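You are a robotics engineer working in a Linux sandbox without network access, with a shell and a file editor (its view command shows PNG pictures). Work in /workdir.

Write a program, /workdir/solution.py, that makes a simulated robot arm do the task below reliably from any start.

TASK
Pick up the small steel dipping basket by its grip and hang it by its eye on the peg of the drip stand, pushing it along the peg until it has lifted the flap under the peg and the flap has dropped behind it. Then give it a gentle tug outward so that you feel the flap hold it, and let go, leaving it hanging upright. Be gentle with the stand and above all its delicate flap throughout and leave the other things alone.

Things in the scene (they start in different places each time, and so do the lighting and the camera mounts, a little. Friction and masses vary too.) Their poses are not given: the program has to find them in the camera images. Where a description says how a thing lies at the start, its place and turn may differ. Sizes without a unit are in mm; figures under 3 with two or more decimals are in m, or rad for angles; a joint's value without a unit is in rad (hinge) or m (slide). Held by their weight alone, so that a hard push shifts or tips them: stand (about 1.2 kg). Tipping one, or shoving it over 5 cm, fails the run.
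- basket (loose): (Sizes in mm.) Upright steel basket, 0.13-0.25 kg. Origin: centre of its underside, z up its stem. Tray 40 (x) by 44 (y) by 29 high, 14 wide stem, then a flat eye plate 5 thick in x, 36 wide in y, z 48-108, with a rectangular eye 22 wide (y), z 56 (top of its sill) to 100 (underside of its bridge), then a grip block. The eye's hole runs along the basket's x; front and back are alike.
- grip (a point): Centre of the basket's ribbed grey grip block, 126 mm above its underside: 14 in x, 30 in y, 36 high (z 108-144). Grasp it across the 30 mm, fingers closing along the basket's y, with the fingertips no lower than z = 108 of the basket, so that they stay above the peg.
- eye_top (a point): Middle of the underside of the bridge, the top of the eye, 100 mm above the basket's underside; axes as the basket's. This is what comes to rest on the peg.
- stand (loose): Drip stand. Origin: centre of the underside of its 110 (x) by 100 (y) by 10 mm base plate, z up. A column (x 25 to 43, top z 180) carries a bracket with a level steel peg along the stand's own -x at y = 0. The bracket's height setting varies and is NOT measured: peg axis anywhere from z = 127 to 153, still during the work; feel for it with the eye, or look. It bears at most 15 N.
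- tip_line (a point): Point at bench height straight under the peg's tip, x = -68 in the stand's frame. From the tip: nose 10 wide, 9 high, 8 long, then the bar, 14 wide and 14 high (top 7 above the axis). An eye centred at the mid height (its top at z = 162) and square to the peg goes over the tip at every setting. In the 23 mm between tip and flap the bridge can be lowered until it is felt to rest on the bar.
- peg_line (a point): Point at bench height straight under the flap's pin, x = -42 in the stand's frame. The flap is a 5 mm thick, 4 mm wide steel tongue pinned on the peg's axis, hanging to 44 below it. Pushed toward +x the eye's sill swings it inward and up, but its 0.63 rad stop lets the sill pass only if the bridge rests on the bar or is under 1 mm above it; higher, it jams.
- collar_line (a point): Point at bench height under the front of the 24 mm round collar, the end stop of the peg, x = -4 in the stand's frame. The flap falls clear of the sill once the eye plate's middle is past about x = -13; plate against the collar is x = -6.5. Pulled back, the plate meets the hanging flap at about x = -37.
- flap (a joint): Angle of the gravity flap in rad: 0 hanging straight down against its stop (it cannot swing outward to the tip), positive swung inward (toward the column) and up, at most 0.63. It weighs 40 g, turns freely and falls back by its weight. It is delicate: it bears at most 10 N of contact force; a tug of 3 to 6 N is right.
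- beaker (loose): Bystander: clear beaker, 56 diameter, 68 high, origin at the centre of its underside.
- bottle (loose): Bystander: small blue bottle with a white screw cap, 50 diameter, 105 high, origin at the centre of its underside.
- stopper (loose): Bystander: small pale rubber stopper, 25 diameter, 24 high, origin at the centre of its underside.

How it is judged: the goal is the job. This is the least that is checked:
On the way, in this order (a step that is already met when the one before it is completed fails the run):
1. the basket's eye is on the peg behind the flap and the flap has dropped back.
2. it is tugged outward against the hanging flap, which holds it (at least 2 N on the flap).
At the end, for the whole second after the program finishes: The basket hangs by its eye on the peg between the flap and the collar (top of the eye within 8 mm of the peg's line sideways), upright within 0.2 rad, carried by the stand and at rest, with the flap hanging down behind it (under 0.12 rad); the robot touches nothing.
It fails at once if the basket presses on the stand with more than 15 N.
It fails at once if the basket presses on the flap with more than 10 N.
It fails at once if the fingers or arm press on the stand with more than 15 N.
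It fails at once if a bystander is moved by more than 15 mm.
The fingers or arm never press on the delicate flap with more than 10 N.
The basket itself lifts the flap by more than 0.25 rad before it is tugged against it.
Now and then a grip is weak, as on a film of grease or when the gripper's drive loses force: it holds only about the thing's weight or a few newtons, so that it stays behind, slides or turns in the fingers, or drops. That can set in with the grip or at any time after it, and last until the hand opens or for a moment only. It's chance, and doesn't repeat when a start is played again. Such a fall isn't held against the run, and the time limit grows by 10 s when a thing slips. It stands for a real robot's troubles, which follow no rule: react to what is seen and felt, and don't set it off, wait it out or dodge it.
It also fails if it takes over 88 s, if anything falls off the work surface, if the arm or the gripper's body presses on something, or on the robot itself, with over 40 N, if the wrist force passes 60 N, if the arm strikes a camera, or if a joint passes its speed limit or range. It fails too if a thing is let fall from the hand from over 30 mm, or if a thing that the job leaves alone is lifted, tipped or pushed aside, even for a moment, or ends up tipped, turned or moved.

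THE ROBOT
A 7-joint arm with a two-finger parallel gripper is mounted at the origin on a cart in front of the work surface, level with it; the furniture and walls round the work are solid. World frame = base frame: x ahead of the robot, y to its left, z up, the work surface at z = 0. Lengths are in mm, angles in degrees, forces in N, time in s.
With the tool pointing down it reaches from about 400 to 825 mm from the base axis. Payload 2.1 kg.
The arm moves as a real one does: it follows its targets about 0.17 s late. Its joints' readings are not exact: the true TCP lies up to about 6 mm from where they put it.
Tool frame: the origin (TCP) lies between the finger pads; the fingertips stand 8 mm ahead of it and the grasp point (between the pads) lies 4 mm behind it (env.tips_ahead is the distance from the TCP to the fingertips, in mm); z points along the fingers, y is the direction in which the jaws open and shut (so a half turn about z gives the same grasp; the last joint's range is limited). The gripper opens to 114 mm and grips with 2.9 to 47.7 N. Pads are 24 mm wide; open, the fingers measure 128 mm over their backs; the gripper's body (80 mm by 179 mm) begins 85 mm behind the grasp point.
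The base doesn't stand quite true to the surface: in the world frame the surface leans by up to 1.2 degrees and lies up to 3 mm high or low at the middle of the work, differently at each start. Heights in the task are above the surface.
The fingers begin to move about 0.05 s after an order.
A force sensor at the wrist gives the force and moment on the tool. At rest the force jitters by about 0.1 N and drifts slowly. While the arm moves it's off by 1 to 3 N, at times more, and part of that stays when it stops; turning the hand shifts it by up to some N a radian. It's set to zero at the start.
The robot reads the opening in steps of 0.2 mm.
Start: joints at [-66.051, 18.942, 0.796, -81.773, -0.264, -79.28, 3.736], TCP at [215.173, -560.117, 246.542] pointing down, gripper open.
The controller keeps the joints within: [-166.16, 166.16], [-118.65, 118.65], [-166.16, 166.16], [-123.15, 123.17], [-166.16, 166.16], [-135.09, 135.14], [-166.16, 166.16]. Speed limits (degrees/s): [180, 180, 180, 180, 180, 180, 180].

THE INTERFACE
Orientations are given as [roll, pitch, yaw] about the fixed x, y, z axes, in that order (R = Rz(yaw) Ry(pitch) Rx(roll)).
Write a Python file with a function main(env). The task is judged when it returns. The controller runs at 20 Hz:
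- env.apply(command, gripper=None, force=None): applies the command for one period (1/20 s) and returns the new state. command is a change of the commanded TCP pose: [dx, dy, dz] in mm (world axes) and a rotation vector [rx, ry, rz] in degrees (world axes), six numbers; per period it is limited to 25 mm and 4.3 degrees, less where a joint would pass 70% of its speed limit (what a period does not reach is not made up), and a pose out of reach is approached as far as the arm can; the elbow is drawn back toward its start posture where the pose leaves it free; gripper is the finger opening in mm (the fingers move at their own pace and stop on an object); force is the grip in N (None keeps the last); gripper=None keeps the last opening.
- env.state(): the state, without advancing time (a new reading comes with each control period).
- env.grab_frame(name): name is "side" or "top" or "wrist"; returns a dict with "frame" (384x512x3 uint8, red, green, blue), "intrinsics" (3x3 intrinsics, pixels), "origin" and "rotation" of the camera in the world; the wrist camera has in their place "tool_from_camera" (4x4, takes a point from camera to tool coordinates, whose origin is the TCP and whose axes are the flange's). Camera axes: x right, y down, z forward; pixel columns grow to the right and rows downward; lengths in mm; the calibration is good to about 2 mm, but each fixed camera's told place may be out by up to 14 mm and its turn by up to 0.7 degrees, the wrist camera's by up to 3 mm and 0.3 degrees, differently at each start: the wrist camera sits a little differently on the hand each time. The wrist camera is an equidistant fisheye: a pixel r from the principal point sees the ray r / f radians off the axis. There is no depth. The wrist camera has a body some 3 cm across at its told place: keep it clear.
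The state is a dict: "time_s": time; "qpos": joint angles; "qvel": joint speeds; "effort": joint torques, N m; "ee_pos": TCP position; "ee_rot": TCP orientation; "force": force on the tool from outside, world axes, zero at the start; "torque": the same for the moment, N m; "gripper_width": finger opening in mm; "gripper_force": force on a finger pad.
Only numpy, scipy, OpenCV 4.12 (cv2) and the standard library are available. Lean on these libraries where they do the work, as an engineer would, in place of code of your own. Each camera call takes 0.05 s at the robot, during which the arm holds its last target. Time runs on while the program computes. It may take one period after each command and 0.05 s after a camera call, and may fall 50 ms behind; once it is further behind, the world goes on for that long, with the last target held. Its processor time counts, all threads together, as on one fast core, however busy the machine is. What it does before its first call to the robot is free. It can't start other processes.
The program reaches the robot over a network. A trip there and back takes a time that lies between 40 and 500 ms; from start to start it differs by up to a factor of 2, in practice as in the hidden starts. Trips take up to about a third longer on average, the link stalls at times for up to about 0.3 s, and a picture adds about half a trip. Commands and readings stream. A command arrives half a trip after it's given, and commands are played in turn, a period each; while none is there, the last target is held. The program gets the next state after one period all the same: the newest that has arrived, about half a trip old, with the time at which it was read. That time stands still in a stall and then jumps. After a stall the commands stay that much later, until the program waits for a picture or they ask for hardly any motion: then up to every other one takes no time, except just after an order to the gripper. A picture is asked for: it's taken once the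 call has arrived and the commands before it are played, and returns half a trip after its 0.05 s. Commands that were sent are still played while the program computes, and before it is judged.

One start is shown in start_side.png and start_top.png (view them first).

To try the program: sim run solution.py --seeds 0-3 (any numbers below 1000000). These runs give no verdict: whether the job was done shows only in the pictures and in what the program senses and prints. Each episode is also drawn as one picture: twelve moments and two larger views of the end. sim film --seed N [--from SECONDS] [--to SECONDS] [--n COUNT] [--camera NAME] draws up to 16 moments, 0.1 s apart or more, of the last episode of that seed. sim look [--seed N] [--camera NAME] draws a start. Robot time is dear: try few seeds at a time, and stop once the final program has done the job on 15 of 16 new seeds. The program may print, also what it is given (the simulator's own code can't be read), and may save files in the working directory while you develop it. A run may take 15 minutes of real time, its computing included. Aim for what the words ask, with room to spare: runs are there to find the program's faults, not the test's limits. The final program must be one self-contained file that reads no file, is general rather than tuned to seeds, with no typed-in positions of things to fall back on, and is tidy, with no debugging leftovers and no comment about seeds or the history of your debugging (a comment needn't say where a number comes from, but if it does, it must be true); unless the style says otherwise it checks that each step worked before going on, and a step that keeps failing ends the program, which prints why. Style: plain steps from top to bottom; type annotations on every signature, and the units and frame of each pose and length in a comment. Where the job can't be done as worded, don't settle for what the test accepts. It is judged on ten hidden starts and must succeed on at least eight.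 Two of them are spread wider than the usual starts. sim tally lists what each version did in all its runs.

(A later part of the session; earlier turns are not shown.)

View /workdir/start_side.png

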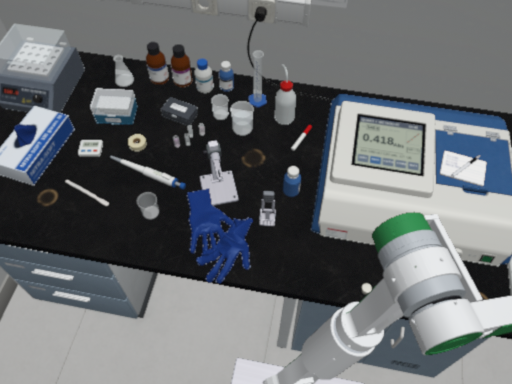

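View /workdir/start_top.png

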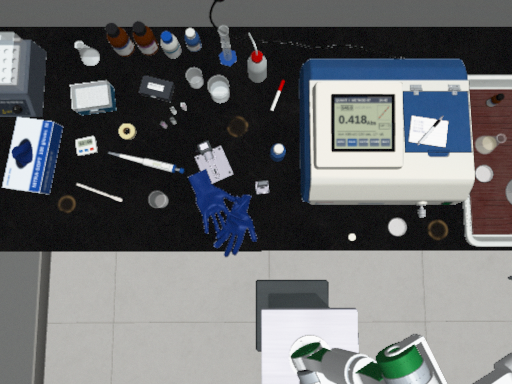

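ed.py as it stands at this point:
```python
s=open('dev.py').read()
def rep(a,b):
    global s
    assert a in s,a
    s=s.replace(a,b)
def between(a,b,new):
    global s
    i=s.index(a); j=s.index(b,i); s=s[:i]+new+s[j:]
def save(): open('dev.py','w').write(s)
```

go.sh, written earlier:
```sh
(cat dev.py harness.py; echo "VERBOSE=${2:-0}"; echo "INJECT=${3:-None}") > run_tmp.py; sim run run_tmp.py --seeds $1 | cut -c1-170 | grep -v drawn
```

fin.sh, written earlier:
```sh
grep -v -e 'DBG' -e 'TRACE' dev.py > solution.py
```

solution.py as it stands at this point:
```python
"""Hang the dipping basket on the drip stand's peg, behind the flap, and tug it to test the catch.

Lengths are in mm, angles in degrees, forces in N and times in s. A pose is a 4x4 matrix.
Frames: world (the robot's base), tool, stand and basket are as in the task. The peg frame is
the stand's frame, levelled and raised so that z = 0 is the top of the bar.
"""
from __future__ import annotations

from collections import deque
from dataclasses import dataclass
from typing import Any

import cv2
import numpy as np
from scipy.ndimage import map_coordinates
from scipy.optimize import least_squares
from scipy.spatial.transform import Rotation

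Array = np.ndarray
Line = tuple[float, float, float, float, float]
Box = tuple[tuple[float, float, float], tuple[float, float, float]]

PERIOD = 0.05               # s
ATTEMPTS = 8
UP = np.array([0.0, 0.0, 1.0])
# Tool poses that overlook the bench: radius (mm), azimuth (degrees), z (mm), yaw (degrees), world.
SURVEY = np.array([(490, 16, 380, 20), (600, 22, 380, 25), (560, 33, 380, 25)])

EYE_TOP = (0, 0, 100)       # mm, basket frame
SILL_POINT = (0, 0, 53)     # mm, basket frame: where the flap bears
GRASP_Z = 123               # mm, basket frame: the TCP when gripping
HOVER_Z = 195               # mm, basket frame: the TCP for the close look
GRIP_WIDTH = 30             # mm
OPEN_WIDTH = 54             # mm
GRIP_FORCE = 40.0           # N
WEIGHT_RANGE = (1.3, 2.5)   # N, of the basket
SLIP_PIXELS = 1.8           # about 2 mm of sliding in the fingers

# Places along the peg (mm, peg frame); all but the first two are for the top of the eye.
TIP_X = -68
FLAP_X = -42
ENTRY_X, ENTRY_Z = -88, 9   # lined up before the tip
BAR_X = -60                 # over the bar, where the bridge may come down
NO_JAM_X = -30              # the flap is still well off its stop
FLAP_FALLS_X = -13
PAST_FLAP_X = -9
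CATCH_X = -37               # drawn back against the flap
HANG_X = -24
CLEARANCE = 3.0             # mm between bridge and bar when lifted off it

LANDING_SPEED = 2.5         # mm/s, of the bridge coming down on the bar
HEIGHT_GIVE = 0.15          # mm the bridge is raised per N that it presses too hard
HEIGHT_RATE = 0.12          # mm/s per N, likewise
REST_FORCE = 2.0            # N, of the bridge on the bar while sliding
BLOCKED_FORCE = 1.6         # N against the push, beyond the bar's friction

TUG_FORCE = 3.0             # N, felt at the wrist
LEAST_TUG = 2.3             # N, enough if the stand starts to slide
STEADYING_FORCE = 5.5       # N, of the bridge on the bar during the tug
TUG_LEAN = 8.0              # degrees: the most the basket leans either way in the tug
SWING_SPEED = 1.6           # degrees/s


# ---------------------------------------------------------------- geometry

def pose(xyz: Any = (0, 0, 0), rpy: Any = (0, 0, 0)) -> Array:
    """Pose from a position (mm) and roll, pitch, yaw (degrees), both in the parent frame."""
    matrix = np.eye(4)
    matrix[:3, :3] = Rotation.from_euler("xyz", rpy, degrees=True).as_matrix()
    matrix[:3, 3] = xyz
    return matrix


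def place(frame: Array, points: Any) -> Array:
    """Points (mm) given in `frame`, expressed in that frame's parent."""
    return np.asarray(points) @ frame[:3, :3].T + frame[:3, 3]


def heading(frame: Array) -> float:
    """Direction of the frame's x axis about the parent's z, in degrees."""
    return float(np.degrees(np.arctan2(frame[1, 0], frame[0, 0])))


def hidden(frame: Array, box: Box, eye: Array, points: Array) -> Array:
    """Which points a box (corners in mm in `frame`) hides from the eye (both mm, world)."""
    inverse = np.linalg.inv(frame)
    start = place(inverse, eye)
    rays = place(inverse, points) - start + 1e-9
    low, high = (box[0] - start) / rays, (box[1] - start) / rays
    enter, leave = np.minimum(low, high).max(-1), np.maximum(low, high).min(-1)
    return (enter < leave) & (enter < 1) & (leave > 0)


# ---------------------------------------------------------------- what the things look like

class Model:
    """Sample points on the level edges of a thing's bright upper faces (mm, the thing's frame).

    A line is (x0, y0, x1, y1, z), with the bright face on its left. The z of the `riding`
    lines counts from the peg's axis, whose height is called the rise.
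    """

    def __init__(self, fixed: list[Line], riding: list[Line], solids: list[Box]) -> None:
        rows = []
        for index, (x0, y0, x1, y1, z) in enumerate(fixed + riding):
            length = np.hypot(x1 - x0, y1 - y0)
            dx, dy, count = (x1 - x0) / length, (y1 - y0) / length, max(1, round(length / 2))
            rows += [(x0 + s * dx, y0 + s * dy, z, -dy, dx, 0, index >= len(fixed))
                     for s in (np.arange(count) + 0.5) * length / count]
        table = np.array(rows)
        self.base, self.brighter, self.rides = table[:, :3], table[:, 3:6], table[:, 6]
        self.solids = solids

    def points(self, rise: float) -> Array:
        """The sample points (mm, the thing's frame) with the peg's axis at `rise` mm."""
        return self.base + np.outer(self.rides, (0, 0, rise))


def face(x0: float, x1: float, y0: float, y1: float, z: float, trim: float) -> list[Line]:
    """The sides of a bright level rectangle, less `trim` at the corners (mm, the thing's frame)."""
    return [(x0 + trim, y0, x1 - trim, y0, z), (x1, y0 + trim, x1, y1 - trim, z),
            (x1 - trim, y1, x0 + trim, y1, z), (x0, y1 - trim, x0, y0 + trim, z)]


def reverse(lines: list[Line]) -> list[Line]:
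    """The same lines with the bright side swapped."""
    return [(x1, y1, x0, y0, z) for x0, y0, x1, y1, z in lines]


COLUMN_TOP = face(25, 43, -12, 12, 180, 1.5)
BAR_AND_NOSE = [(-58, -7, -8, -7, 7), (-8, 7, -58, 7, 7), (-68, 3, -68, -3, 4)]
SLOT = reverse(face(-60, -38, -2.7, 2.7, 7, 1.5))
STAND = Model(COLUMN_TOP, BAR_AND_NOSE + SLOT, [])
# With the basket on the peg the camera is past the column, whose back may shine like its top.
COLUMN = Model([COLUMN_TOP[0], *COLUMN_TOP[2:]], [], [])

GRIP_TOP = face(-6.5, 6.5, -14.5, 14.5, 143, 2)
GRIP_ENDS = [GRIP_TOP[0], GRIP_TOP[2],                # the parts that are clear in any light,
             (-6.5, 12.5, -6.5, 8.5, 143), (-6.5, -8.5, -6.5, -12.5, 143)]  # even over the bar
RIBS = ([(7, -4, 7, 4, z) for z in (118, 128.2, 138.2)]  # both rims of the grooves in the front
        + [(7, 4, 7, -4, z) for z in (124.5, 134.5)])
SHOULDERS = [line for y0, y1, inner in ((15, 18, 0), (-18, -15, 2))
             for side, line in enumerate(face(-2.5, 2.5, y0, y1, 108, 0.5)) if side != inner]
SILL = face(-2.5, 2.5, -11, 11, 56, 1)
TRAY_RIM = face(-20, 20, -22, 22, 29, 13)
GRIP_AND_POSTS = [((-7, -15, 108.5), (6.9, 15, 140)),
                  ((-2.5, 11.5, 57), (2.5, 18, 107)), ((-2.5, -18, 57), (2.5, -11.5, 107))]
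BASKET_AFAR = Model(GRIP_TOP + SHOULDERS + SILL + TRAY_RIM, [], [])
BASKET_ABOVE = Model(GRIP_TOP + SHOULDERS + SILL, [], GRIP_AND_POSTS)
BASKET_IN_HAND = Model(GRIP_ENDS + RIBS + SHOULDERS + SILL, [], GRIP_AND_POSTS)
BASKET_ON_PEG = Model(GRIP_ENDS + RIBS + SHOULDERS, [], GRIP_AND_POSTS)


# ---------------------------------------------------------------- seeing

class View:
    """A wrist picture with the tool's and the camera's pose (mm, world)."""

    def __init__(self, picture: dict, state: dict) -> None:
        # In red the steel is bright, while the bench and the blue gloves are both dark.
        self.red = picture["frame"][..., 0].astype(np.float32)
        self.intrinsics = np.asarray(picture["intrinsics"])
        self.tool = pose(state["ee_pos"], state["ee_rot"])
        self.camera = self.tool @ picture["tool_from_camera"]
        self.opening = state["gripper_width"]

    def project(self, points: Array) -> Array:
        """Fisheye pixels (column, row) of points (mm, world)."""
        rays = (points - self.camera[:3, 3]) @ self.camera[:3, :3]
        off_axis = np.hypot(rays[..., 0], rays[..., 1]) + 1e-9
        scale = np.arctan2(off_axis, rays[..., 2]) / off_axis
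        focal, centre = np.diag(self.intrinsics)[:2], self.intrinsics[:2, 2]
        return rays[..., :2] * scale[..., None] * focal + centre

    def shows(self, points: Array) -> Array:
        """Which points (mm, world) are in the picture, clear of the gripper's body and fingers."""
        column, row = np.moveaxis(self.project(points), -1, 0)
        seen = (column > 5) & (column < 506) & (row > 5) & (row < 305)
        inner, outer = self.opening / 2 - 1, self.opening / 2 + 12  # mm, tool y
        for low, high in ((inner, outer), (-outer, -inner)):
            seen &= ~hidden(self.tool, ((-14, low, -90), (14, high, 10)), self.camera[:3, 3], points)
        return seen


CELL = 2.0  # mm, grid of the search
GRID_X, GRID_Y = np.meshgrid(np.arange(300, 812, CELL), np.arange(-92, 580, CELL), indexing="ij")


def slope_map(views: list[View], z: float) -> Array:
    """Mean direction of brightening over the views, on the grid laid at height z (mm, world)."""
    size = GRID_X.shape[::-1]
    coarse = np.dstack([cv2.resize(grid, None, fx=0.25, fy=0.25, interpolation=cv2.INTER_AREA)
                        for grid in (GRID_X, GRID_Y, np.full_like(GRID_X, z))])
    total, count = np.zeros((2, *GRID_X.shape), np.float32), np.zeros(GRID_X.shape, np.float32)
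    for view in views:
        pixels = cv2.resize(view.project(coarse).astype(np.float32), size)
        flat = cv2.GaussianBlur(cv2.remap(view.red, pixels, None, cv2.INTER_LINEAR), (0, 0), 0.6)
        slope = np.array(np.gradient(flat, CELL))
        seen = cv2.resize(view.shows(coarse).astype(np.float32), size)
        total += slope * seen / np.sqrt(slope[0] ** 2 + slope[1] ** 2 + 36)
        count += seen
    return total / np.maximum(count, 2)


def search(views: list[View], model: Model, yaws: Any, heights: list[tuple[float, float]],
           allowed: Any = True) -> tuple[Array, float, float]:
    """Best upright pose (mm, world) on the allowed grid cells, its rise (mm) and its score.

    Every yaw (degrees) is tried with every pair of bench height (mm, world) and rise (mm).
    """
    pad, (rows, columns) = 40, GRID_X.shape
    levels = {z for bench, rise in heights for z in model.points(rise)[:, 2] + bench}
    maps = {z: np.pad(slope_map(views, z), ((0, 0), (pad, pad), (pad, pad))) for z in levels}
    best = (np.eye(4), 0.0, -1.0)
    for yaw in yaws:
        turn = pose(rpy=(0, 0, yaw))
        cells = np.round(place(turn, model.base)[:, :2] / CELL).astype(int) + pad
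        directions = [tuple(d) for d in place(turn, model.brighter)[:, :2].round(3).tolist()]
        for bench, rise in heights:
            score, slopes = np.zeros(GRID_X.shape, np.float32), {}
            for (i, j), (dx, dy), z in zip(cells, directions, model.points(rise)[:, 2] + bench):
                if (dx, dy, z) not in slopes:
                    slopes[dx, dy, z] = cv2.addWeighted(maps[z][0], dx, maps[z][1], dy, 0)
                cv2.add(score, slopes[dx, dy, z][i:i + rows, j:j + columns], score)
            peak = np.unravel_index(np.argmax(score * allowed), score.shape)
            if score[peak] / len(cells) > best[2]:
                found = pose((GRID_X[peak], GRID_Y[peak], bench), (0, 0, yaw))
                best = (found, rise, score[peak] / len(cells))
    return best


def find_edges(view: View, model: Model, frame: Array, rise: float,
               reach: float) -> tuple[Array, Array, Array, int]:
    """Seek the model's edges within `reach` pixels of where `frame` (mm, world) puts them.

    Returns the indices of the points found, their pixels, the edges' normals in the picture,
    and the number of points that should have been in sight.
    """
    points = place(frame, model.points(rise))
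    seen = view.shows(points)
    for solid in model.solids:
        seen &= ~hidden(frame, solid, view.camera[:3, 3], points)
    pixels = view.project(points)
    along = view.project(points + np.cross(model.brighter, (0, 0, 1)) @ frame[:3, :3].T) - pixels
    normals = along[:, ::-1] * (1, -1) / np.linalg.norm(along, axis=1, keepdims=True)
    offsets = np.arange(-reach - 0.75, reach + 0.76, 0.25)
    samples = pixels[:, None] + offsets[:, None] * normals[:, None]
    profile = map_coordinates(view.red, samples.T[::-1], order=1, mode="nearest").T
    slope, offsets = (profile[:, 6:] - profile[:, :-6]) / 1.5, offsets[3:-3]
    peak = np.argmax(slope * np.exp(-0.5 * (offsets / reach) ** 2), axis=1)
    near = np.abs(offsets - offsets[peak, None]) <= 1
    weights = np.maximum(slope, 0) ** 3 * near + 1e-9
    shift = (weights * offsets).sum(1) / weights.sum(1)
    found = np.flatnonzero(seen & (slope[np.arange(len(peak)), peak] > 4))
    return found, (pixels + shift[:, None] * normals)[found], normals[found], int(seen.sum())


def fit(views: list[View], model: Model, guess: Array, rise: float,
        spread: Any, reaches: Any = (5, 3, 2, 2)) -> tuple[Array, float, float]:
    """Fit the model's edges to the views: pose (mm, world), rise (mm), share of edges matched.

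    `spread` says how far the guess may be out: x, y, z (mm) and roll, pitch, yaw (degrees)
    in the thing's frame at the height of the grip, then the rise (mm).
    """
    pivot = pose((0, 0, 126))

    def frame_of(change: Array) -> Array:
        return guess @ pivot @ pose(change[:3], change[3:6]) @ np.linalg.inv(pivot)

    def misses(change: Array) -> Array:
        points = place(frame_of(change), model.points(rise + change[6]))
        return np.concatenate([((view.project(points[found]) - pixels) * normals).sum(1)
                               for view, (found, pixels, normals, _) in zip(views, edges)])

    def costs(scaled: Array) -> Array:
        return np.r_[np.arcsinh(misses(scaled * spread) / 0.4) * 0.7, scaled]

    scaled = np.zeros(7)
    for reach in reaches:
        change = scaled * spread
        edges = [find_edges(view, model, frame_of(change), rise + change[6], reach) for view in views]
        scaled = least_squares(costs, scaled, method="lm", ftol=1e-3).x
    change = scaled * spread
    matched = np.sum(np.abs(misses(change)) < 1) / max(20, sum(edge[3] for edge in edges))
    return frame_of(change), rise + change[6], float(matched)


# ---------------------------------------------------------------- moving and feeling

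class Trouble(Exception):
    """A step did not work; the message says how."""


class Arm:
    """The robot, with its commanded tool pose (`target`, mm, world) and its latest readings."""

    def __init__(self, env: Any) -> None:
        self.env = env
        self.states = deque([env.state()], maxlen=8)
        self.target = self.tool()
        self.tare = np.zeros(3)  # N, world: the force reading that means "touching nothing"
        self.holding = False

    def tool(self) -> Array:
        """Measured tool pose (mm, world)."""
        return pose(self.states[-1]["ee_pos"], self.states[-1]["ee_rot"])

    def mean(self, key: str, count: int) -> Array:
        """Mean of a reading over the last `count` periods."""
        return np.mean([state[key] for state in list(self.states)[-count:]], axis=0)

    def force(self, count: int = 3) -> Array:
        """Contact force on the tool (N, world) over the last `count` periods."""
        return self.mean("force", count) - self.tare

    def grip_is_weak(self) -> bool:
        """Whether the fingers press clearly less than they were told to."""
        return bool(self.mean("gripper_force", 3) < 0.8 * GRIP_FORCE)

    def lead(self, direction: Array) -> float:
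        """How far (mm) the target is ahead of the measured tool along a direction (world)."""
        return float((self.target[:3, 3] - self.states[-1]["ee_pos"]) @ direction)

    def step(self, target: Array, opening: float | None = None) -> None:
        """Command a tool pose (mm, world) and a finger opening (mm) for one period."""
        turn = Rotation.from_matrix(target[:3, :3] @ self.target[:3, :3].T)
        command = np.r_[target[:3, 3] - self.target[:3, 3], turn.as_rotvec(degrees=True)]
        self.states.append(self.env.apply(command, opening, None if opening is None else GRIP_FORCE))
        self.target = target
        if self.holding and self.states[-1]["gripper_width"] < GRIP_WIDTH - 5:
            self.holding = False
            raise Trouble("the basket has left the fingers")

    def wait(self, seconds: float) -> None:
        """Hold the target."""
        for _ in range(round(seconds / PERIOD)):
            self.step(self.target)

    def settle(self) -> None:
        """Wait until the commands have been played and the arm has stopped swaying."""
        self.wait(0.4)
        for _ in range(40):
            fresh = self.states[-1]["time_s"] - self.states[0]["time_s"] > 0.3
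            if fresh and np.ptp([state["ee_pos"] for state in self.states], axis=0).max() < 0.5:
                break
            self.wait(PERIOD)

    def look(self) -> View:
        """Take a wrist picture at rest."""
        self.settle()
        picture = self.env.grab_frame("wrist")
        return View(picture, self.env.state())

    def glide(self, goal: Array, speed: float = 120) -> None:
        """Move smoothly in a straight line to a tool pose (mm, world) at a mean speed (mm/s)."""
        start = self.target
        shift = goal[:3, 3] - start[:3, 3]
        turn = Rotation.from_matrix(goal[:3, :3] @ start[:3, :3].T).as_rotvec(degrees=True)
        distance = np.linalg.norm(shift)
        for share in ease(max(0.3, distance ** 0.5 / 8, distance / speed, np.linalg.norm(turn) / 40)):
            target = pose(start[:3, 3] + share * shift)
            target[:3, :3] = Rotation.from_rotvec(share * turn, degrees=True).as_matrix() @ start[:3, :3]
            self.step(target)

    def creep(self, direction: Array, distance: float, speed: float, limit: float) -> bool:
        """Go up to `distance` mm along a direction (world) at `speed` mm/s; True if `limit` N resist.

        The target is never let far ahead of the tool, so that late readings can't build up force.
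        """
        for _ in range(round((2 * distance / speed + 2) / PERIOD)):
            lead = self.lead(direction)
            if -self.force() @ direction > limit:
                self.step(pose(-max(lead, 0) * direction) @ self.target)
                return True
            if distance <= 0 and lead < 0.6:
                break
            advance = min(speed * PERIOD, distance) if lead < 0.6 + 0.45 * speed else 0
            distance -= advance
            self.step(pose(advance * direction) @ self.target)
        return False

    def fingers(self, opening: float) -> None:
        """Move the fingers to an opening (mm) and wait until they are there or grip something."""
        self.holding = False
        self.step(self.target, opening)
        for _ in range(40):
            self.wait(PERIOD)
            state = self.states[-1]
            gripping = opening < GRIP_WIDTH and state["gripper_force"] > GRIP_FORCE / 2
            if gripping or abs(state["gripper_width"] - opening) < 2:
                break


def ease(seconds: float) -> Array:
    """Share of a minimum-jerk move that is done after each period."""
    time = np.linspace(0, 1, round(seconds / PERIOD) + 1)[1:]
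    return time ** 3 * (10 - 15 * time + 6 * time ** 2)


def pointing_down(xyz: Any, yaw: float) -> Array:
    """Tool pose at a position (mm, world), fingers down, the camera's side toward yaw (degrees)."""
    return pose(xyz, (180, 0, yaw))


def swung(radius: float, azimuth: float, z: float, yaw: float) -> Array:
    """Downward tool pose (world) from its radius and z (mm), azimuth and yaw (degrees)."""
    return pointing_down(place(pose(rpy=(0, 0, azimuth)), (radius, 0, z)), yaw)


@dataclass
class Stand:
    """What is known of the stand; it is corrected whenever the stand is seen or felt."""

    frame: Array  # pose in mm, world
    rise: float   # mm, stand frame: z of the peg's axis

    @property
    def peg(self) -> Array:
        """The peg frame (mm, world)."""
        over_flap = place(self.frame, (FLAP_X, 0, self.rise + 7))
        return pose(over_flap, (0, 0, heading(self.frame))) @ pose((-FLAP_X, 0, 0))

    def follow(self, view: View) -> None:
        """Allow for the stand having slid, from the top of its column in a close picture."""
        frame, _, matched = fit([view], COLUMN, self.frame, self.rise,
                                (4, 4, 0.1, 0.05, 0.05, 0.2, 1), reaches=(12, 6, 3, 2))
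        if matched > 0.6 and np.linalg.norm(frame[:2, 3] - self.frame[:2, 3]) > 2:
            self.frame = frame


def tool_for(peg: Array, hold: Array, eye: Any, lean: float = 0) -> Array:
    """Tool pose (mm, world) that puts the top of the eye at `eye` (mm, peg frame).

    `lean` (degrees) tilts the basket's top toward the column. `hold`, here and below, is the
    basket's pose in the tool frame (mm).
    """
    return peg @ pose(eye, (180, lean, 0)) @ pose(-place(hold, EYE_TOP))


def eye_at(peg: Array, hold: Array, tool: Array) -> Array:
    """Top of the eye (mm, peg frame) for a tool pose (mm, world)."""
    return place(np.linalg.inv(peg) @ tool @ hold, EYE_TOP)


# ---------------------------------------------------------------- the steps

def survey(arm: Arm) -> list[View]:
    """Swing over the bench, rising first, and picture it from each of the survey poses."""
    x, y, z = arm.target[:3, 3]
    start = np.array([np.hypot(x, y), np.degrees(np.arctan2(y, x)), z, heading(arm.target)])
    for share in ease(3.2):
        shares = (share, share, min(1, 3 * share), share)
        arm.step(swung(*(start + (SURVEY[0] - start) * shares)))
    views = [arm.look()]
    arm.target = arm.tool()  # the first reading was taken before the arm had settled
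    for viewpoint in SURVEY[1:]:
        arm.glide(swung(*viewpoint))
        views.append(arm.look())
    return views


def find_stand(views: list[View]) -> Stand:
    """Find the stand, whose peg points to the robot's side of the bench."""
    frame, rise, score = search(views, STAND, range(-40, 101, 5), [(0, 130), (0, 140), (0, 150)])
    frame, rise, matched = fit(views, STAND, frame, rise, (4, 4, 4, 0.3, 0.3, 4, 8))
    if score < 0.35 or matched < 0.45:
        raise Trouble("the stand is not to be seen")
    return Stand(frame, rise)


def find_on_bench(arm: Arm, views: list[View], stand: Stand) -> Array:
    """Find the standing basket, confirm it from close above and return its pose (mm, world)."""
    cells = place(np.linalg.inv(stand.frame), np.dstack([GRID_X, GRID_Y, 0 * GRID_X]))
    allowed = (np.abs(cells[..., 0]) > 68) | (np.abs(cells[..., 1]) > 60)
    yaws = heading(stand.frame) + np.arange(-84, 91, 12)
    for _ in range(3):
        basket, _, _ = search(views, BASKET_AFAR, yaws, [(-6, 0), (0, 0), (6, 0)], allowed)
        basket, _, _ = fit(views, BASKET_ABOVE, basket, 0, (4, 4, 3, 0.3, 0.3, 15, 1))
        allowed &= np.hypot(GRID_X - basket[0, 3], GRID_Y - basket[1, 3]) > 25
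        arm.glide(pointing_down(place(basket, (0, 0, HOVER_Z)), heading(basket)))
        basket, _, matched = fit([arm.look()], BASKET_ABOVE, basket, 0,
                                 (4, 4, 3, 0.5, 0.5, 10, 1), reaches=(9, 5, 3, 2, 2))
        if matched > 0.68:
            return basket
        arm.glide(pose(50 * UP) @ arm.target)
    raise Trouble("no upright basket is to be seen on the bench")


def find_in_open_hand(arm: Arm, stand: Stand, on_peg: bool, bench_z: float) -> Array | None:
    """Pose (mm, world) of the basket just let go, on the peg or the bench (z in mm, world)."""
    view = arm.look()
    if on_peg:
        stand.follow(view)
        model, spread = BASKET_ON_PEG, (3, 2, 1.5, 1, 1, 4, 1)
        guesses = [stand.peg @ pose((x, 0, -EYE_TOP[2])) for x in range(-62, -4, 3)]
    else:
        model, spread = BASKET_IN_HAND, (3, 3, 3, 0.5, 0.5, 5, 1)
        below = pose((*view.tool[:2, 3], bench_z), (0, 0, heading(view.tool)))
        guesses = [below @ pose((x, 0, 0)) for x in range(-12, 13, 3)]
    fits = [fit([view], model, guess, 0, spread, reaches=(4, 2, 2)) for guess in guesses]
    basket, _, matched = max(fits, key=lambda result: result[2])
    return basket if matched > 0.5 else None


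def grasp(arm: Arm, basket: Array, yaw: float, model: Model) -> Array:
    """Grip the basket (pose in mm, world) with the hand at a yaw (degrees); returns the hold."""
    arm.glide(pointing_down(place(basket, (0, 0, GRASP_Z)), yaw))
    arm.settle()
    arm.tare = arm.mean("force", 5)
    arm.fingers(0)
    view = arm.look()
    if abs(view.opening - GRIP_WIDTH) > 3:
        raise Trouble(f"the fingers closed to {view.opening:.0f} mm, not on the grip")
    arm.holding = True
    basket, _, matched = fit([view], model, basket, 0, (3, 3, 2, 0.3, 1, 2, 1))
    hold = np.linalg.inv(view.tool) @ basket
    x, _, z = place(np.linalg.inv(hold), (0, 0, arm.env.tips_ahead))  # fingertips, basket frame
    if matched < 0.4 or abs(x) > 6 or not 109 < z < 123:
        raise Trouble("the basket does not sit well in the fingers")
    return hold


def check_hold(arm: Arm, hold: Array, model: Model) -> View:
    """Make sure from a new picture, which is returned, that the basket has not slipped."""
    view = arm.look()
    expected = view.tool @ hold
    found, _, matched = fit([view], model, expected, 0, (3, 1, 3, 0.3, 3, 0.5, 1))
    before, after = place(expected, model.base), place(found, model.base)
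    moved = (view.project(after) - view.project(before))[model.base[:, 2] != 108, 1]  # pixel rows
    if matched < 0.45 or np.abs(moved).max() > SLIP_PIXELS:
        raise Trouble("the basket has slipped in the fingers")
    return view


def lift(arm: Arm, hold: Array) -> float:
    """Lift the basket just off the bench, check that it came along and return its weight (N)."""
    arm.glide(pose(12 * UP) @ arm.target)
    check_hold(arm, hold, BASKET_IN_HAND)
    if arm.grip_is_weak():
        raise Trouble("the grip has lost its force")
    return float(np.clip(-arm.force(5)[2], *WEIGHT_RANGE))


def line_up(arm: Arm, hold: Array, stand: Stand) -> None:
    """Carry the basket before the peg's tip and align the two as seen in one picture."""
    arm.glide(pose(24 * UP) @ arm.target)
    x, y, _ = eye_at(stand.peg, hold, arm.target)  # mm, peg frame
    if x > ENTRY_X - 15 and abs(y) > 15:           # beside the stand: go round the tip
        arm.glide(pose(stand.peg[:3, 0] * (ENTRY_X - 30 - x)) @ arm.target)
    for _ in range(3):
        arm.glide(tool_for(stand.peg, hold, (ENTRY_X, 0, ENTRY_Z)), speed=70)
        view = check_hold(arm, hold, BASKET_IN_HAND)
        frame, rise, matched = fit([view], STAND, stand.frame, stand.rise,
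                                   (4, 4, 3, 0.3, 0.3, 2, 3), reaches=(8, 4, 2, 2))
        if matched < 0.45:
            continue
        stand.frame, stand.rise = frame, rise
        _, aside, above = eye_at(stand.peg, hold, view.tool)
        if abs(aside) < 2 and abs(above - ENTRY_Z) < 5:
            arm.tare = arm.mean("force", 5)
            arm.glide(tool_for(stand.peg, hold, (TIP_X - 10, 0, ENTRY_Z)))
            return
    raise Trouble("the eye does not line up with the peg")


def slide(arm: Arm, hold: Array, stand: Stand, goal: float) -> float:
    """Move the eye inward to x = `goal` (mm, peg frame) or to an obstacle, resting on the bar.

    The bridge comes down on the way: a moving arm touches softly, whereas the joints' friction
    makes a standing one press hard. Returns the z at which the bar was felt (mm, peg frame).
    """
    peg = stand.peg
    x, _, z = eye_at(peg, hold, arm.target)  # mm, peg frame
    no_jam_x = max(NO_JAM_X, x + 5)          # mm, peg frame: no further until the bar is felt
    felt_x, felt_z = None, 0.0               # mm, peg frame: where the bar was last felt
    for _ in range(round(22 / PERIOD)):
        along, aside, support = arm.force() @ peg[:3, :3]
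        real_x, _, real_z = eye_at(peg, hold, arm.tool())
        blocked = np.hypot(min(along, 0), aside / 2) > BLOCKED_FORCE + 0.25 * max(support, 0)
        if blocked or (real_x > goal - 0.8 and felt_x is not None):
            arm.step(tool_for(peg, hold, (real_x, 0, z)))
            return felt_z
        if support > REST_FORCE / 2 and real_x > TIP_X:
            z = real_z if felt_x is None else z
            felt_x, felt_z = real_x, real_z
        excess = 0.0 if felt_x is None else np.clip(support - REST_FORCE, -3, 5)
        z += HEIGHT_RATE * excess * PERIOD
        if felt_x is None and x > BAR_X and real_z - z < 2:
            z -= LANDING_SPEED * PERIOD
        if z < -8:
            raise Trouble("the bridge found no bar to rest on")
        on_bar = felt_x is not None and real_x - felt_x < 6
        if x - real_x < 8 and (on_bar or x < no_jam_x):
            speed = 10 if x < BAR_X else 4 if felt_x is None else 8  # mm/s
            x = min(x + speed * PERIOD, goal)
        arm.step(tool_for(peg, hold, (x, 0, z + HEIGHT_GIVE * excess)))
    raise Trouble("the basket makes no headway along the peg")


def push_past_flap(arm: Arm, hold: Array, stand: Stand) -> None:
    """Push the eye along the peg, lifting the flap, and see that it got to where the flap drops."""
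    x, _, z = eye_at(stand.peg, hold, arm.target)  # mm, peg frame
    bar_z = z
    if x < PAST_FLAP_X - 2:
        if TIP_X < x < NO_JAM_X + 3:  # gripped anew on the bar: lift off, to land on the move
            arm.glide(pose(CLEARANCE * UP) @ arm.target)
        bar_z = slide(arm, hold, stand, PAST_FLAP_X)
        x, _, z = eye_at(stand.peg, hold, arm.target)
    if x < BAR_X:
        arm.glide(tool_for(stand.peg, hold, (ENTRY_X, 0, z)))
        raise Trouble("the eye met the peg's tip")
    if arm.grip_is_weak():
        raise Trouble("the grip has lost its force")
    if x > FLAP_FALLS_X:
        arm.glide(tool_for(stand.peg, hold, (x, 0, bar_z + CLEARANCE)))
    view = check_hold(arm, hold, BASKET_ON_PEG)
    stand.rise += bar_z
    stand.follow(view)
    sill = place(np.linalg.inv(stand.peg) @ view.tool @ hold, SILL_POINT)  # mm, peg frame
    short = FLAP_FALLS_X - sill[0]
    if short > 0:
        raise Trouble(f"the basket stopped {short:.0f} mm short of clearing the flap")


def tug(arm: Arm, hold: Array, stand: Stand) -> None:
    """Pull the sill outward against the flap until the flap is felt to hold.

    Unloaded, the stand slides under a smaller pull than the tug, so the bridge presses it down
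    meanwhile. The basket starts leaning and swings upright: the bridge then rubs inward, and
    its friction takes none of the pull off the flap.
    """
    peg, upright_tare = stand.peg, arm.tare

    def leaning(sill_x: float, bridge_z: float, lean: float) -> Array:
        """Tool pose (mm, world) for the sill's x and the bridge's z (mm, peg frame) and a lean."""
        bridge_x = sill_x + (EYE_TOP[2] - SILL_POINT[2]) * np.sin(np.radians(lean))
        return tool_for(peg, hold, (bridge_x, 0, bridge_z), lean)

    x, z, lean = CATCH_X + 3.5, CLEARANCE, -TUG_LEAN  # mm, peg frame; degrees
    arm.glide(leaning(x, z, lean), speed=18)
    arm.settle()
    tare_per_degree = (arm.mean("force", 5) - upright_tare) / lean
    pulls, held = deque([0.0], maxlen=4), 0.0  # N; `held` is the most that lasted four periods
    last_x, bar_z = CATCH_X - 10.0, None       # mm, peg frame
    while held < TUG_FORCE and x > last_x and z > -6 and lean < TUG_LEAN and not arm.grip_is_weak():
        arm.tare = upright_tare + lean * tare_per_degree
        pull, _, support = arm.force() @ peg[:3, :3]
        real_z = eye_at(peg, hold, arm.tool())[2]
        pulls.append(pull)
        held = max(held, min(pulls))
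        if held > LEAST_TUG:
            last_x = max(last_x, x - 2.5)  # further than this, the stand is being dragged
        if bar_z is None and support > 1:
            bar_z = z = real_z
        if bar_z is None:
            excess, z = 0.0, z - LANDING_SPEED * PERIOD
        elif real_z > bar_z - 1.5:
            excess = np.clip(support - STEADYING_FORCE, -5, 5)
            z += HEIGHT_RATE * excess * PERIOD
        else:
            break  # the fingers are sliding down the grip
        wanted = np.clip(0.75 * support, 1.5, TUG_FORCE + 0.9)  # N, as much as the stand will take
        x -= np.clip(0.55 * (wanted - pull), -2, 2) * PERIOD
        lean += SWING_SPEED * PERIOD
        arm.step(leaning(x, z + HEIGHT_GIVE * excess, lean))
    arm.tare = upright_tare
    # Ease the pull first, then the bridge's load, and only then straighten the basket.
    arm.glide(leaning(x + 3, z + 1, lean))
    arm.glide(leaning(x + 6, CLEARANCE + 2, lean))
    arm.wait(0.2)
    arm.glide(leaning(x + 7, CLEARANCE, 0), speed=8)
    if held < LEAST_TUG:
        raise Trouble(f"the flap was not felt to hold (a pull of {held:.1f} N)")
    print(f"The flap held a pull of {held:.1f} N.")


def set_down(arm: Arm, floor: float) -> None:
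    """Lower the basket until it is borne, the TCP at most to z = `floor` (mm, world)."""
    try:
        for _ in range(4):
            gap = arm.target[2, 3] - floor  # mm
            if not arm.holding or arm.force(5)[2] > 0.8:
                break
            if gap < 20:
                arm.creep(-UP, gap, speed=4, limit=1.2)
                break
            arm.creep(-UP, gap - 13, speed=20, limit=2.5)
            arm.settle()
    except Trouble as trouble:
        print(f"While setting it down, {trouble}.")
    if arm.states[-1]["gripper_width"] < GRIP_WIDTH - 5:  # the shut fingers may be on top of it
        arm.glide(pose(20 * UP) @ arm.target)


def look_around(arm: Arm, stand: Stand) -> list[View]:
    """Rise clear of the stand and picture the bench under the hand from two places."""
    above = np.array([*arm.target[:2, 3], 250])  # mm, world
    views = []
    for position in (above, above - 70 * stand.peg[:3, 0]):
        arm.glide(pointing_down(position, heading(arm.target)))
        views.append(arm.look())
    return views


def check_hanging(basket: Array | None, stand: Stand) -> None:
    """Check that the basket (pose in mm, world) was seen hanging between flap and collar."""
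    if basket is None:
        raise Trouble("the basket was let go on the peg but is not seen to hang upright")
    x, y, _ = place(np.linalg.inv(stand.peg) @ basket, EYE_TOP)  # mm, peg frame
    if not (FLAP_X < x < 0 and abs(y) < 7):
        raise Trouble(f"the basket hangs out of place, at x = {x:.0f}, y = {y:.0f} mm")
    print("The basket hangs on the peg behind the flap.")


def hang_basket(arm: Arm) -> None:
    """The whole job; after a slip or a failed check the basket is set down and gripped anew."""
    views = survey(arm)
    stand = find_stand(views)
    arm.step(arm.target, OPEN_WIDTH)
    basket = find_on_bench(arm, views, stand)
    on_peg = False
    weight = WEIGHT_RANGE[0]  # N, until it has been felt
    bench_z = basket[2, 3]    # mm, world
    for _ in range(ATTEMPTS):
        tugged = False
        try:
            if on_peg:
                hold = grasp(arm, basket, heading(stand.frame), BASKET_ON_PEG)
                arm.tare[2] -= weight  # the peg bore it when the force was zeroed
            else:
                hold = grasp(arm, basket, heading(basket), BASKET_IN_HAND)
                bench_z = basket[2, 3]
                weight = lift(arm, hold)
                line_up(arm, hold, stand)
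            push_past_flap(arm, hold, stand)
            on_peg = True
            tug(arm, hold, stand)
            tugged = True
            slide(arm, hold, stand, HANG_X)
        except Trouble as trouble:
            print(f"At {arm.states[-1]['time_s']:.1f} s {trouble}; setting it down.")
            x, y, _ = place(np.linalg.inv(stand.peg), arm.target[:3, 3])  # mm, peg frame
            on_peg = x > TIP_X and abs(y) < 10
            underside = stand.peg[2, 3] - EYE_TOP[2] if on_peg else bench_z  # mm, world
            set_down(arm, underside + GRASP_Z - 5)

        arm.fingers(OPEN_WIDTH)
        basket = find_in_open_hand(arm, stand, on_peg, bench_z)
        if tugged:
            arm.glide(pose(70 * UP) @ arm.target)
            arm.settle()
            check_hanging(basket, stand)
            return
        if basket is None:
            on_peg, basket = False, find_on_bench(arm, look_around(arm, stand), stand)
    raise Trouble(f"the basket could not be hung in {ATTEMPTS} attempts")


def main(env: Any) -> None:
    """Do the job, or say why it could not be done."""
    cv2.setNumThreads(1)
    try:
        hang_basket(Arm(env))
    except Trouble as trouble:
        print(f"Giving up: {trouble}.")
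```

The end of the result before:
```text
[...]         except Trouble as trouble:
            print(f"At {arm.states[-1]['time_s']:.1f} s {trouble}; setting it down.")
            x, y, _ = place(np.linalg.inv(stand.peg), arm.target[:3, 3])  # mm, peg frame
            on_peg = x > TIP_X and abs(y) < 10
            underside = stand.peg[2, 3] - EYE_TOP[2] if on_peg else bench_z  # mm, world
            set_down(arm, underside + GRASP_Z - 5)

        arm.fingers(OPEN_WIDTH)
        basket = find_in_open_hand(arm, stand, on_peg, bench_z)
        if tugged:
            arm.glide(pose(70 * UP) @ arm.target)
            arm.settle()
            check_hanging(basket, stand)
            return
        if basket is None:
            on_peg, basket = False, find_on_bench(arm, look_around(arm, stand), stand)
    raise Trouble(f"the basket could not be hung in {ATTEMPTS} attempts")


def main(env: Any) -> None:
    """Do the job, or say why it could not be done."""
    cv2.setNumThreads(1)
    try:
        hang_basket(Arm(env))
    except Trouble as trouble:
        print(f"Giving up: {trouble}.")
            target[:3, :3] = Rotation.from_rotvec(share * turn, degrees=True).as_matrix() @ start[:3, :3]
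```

```bash
cd /workdir; python3 - <<'E'
from ed import *
rep("    if held < LEAST_TUG:\n        raise","    if held < (TUG_FORCE if arm.grip_is_weak() else LEAST_TUG):\n        raise")
rep("COLUMN_TOP = face(25","# The stand's edges (mm, stand frame).\nCOLUMN_TOP = face(25")
rep("GRIP_TOP = face(-6.5","# The basket's edges and the boxes that may hide them (mm, basket frame).\nGRIP_TOP = face(-6.5")
rep('''GRIP_ENDS = [GRIP_TOP[0], GRIP_TOP[2],                # the parts that are clear in any light,
             (-6.5, 12.5, -6.5, 8.5, 143), (-6.5, -8.5, -6.5, -12.5, 143)]  # even over the bar
''','''# The parts of the grip's top that stay clear when it is lit from the front or seen over the bar.
GRIP_ENDS = [GRIP_TOP[0], GRIP_TOP[2], (-6.5, 12.5, -6.5, 8.5, 143), (-6.5, -8.5, -6.5, -12.5, 143)]
''')
rep("# both rims of the grooves in the front","# rims of the grooves in its front")
rep("CELL = 2.0  # mm, grid of the search\n","# The searched part of the bench, as a grid (mm, world).\nCELL = 2.0\n")
rep("""    before, after = place(expected, model.base), place(found, model.base)
    moved = (view.project(after) - view.project(before))[model.base[:, 2] != 108, 1]  # pixel rows
""","""    points = model.base[model.base[:, 2] != SHOULDER_Z]  # the pads hide the shoulders
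    moved = (view.project(place(found, points)) - view.project(place(expected, points)))[:, 1]
""")
rep("face(-2.5, 2.5, y0, y1, 108, 0.5)","face(-2.5, 2.5, y0, y1, SHOULDER_Z, 0.5)")
rep("GRASP_Z = 123","SHOULDER_Z = 108            # mm, basket frame: top of the eye plate\nGRASP_Z = 123")
rep("not 109 < z < 123","not SHOULDER_Z + 1 < z < SHOULDER_Z + 15")
rep("""            target[:3, :3] = Rotation.from_rotvec(share * turn, degrees=True).as_matrix() @ start[:3, :3]
""","""            turned = Rotation.from_rotvec(share * turn, degrees=True)
            target[:3, :3] = turned.as_matrix() @ start[:3, :3]
""")
rep("hides from the eye (both mm, world)","hides from a camera (both mm, world)")
rep("box: Box, eye: Array,","box: Box, camera: Array,"); rep("start = place(inverse, eye)","start = place(inverse, camera)")
save()
E
sh fin.sh; sim run solution.py --seeds 100-107 | grep -v drawn
```

```text
seed 100: ran (107.57 s, 1.42 s of it while the program computed)
  peaks (forces smoothed over 0.04 s; joint_speed as a share of its limit): {'wrist_N': 5.45, 'joint_speed': 0.23}
  printed:
    At 53.5 s the flap was not felt to hold (a pull of 1.0 N); setting it down.
    At 77.7 s the flap was not felt to hold (a pull of 0.1 N); setting it down.
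    The flap held a pull of 3.1 N.
    The basket hangs on the peg behind the flap.
seed 101: ran (53.29 s, 1.32 s of it while the program computed)
  peaks (forces smoothed over 0.04 s; joint_speed as a share of its limit): {'wrist_N': 6.1, 'joint_speed': 0.41}
  printed:
    The flap held a pull of 3.0 N.
    The basket hangs on the peg behind the flap.
seed 102: ran (59.78 s, 1.36 s of it while the program computed)
  peaks (forces smoothed over 0.04 s; joint_speed as a share of its limit): {'wrist_N': 6.37, 'joint_speed': 0.2}
  printed:
    At 17.7 s the basket has slipped in the fingers; setting it down.
    The flap held a pull of 3.1 N.
    The basket hangs on the peg behind the flap.
seed 103: ran (62.7 s, 1.1 s of it while the program computed)
  peaks (forces smoothed over 0.04 s; joint_speed as a share of its limit): {'wrist_N': 6.73, 'joint_speed': 0.2}
  printed:
    At 20.9 s the grip has lost its force; setting it down.
    The flap held a pull of 3.2 N.
    The basket hangs on the peg behind the flap.
seed 104: ran (61.01 s, 0.92 s of it while the program computed)
  peaks (forces smoothed over 0.04 s; joint_speed as a share of its limit): {'wrist_N': 5.83, 'joint_speed': 0.21}
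  printed:
    At 17.9 s the grip has lost its force; setting it down.
    The flap held a pull of 3.1 N.
    The basket hangs on the peg behind the flap.
seed 105: ran (52.95 s, 1.02 s of it while the program computed)
  peaks (forces smoothed over 0.04 s; joint_speed as a share of its limit): {'wrist_N': 6.12, 'joint_speed': 0.19}
  printed:
    The flap held a pull of 3.1 N.
    The basket hangs on the peg behind the flap.
seed 106: ran (51.63 s, 0.99 s of it while the program computed)
  peaks (forces smoothed over 0.04 s; joint_speed as a share of its limit): {'wrist_N': 5.69, 'joint_speed': 0.5}
  printed:
    The flap held a pull of 3.0 N.
    The basket hangs on the peg behind the flap.
seed 107: ran (52.93 s, 1.16 s of it while the program computed)
  peaks (forces smoothed over 0.04 s; joint_speed as a share of its limit): {'wrist_N': 4.87, 'joint_speed': 0.47}
  printed:
    The flap held a pull of 3.0 N.
    The basket hangs on the peg behind the flap.
8 run
```

```bash
cd /workdir; python3 - <<'E'
from ed import *
rep('''class Arm:''','''class Slip(Trouble):
    """The grip has given way."""


class Arm:''')
rep('raise Trouble("the basket has left','raise Slip("the basket has left')
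rep('raise Trouble("the basket has slipped','raise Slip("the basket has slipped')
rep('raise Trouble("the grip has lost','raise Slip("the grip has lost')
between("    x, _, z = eye_at(stand.peg, hold, arm.target)  # mm, peg frame\n    bar_z = z","    if x < BAR_X:",'''    bar_z = 0.0  # mm, peg frame
    if eye_at(stand.peg, hold, arm.target)[0] < PAST_FLAP_X - 2:
        bar_z = slide(arm, hold, stand, PAST_FLAP_X)
    x, _, z = eye_at(stand.peg, hold, arm.target)  # mm, peg frame
''')
rep("def slide(",'''def regrip(arm: Arm, basket: Array, stand: Stand, weight: float, behind_flap: bool) -> Array:
    """Grip the basket (pose in mm, world; weight in N) where it hangs; returns the hold."""
    hold = grasp(arm, basket, heading(stand.frame), BASKET_ON_PEG)
    arm.tare[2] -= weight  # the peg bore it when the force was zeroed
    x, _, z = eye_at(stand.peg, hold, arm.tool())  # mm, peg frame
    stand.rise += z
    if behind_flap or x < NO_JAM_X + 3:  # further in, the raised flap may be lying on the sill
        arm.glide(pose(CLEARANCE * UP) @ arm.target)
    return hold


def slide(''')
between("    # Ease the pull first","def set_down(",'''    # Ease the pull first, then the bridge's load, and only then straighten the basket.
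    arm.glide(leaning(x + 3, z + 1, lean))
    arm.glide(leaning(x + 6, CLEARANCE + 2, lean))
    arm.wait(0.2)
    arm.glide(leaning(max(x + 7, CATCH_X + 4), CLEARANCE, 0), speed=10)
    if held < TUG_FORCE and (arm.grip_is_weak() or sinking):
        raise Slip("the grip gave way in the tug")
    if held < LEAST_TUG:
        check_hold(arm, hold, BASKET_ON_PEG)
        raise Trouble(f"the flap was not felt to hold (a pull of {held:.1f} N)")
    print(f"The flap held a pull of {held:.1f} N.")


''')
between("        if bar_z is None:\n            excess, z","        wanted =",'''        sinking = bar_z is not None and real_z < bar_z - 1.3  # the fingers slide down the grip
        if sinking or arm.grip_is_weak():
            break
        excess = 0.0 if bar_z is None else np.clip(support - STEADYING_FORCE, -5, 5)
        z += (-LANDING_SPEED if bar_z is None else HEIGHT_RATE * excess) * PERIOD
''')
rep(" and lean < TUG_LEAN and not arm.grip_is_weak():"," and lean < TUG_LEAN:")
rep("    while held < TUG_FORCE and x","    sinking = False\n    while held < TUG_FORCE and x")
rep('''                hold = grasp(arm, basket, heading(stand.frame), BASKET_ON_PEG)
                arm.tare[2] -= weight  # the peg bore it when the force was zeroed
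''','''                hold = regrip(arm, basket, stand, weight, behind_flap)
''')
rep('''            push_past_flap(arm, hold, stand)
            on_peg = True
''','''            if not behind_flap:
                push_past_flap(arm, hold, stand)
                on_peg = behind_flap = True
''')
rep("    on_peg = False\n    weight","    on_peg = behind_flap = False\n    weight")
rep("""setting it down.")
            x, y""","""setting it down.")
            behind_flap = behind_flap and isinstance(trouble, Slip)
            x, y""")
rep("            on_peg, basket = False, find_on_bench(arm, look_around(arm, stand), stand)","            on_peg = behind_flap = False\n            basket = find_on_bench(arm, look_around(arm, stand), stand)")
save()
E
sh go.sh 100 0 "('tug',60,(0,3))"; sed 's/arm.mean("gripper_force", 3) < 0.8 \* GRIP_FORCE/False/' dev.py > dev2.py; (cat dev2.py harness.py; echo VERBOSE=0; echo "INJECT=('tug',60,(0,6))") > run_tmp.py; sim run run_tmp.py --seeds 59,60 | cut -c1-120
```

```text
seed 100: ran (65.8 s, 1.42 s of it while the program computed)
  peaks (forces smoothed over 0.04 s; joint_speed as a share of its limit): {'wrist_N': 5.55, 'joint_speed': 0.23}
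  printed:
    DBG bench [425.98  91.53   0.6    0.41   0.97  56.44] 0.8387096774193549
    DBG hold [-0.69  1.24 23.91  0.65 -0.3  -0.17] 0.9807692307692307 0.6121176599643842 115.89666103908391
    DBG check 19.9 0.98 0.09 40.0
    DBG weight [-0.23 -0.   -2.4 ]
    DBG check 24.6 0.98 0.22 40.0
    DBG lineup [662.6  230.94  -2.87  -0.27   0.12  20.31] 155.9 0.74 [-88.6   -0.76   9.67]
    DBG slid 37.8 False -9.7 -3.3 [ 0.1  -0.16  1.8 ]
    DBG check 39.4 0.96 0.31 40.0
    DBG follow [-0.23  0.92  0.  ] 1.0
    DBG tare [0.13 0.07 0.66]
    inject 42.7083
    DBG tug 43.0 0.06 -6.7 -34.1 1.0
    At 44.7 s the grip gave way in the tug; setting it down.
    DBG follow [-0.29  0.72  0.  ] 1.0
    DBG open True [-26.8    0.29   0.12  -0.12   0.45  -0.42] [0.11 0.11 0.15 0.18 0.31 0.31 0.44 0.28 0.36 0.23 0.49 0.49 0.95 0.67 0.67 0.38 0.18 0.29 0.26 0.27]
    DBG hold [-0.46  0.25 23.87 -0.13 -0.39  0.25] 0.8333333333333334 0.35449873449825 115.87558178771523
    DBG tare [-0.19 -0.04  0.56]
    DBG tug 57.0 3.31 0.1 -39.8 -0.5
    The flap held a pull of 3.3 N.
    DBG slid 60.7 False -24.6 -0.0 [-0.69 -0.02  2.73]
    DBG follow [-1.59  0.75  0.  ] 1.0
    DBG open True [-24.73  -0.61   0.58  -0.08   0.53  -0.4 ] [0.13 0.12 0.27 0.27 0.23 0.28 0.33 0.33 0.31 0.41 0.38 0.49 0.95 0.97 0.67 0.37 0.38 0.21 0.32 0.27]
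    The basket hangs on the peg behind the flap.
    d/r_21363.12.pkl
1 run
seed 59: ran (63.99 s, 1.25 s of it while the program computed)
  peaks (forces smoothed over 0.04 s; joint_speed as a share of its limit): {'wrist_N': 6.07, 'joint_speed': 0.4}
  printed:
    DBG bench [534.31 175.08   4.46   0.03   1.6   83.35] 0.8412698412698413
    DBG hold [-0.36  0.28 23.9   0.02 -1.26  0.42] 1.0 0.00807908665120094 115.90284063246695
    DBG check 20.7 1.0 0.32 40.0
    DBG weight [ 0.18 -0.22 -1.54]
    DBG check 25.4 1.0 0.31 40.0
    DBG lineup [620.61 358.83  -1.4    0.04   0.1   31.25] 130.7 0.9 [-89.2    0.55   9.43]
    DBG slid 36.2 False -9.7 3.6 [-0.35 -0.09  1.62]
    DBG check 37.0 1.0 0.64 40.0
    DBG follow [ 0.78  0.59 -0.  ] 1.0
    DBG tare [-0.29 -0.01 -0.24]
    inject 40.3167
    DBG tug 40.6 0.06 -6.7 -34.2 1.0
    At 42.3 s the grip gave way in the tug; setting it down.
    DBG follow [ 0.84  0.49 -0.01] 1.0
    DBG open True [-27.19  -0.15  -2.15  -0.31   0.4   -0.42] [0.13 0.17 0.3  0.21 0.41 0.36 0.38 0.41 0.23 0.23 0.44 0.
    DBG hold [-1.08  0.09 24.65 -0.32 -0.62  0.58] 1.0 0.8987994035148302 116.66109233749104
    DBG tare [-0.15  0.1  -0.24]
    DBG tug 55.2 3.18 0.5 -40.3 -0.4
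    The flap held a pull of 3.2 N.
    DBG slid 58.9 False -24.7 -0.0 [-0.62  0.29  2.37]
    DBG follow [ 0.24  0.24 -0.  ] 1.0
    DBG open True [-24.05  -0.45  -0.15  -0.59   0.21  -0.46] [0.17 0.12 0.17 0.23 0.18 0.31 0.23 0.36 0.28 0.26 0.23 0.
    The basket hangs on the peg behind the flap.
    d/r_21483.95.pkl
seed 60: ran (64.42 s, 1.43 s of it while the program computed)
  peaks (forces smoothed over 0.04 s; joint_speed as a share of its limit): {'wrist_N': 5.33, 'joint_speed': 0.36}
  printed:
    DBG bench [546.64 245.49   2.58  -0.12   0.49 -15.28] 0.8870967741935484
    DBG hold [-0.2   3.07 24.86  0.24  0.4  -0.08] 0.9622641509433962 0.3266652104279897 116.8418856750607
    DBG check 18.1 0.94 0.31 40.0
    DBG weight [-0.05 -0.27 -2.05]
    DBG check 22.6 0.98 0.46 40.0
    DBG lineup [692.4  195.41   0.4   -0.32  -0.11  50.27] 147.8 0.76 [-91.69  -1.33  10.84]
    DBG slid 33.5 False -9.6 2.7 [-0.47  0.07  2.41]
    DBG check 35.2 0.93 0.41 40.0
    DBG follow [0.21 0.68 0.01] 1.0
    DBG tare [0.19 0.01 0.42]
    inject 38.425
    DBG tug 38.6 0.19 -7.0 -34.0 1.4
    At 40.4 s the grip gave way in the tug; setting it down.
    DBG follow [-0.11  0.52  0.01] 1.0
    DBG open True [-27.14   0.18  -0.97  -0.36  -0.33  -0.37] [0.11 0.11 0.15 0.15 0.36 0.36 0.26 0.28 0.28 0.23 0.44 1.
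    DBG hold [-0.14  0.62 24.63 -0.4   0.15 -0.04] 0.9583333333333334 0.1887533140996637 116.63538539030294
    DBG tare [-0.06 -0.17  0.73]
    DBG tug 55.5 2.97 5.4 -43.3 -0.2
    The flap held a pull of 3.0 N.
    DBG slid 59.0 False -24.8 0.1 [-0.65 -0.31  2.32]
    DBG follow [-4.09  0.38  0.01] 1.0
    DBG open True [-19.94  -2.11   0.86  -0.49  -0.13  -0.04] [0.19 0.19 0.12 0.23 0.27 0.13 0.28 0.28 0.33 0.26 0.28 0.
    The basket hangs on the peg behind the flap.
    d/r_21484.30.pkl
seed 59 drawn, picture: /workdir/pics/film_61_59.png
seed 60 drawn, picture: /workdir/pics/film_61_60.png
2 run
```

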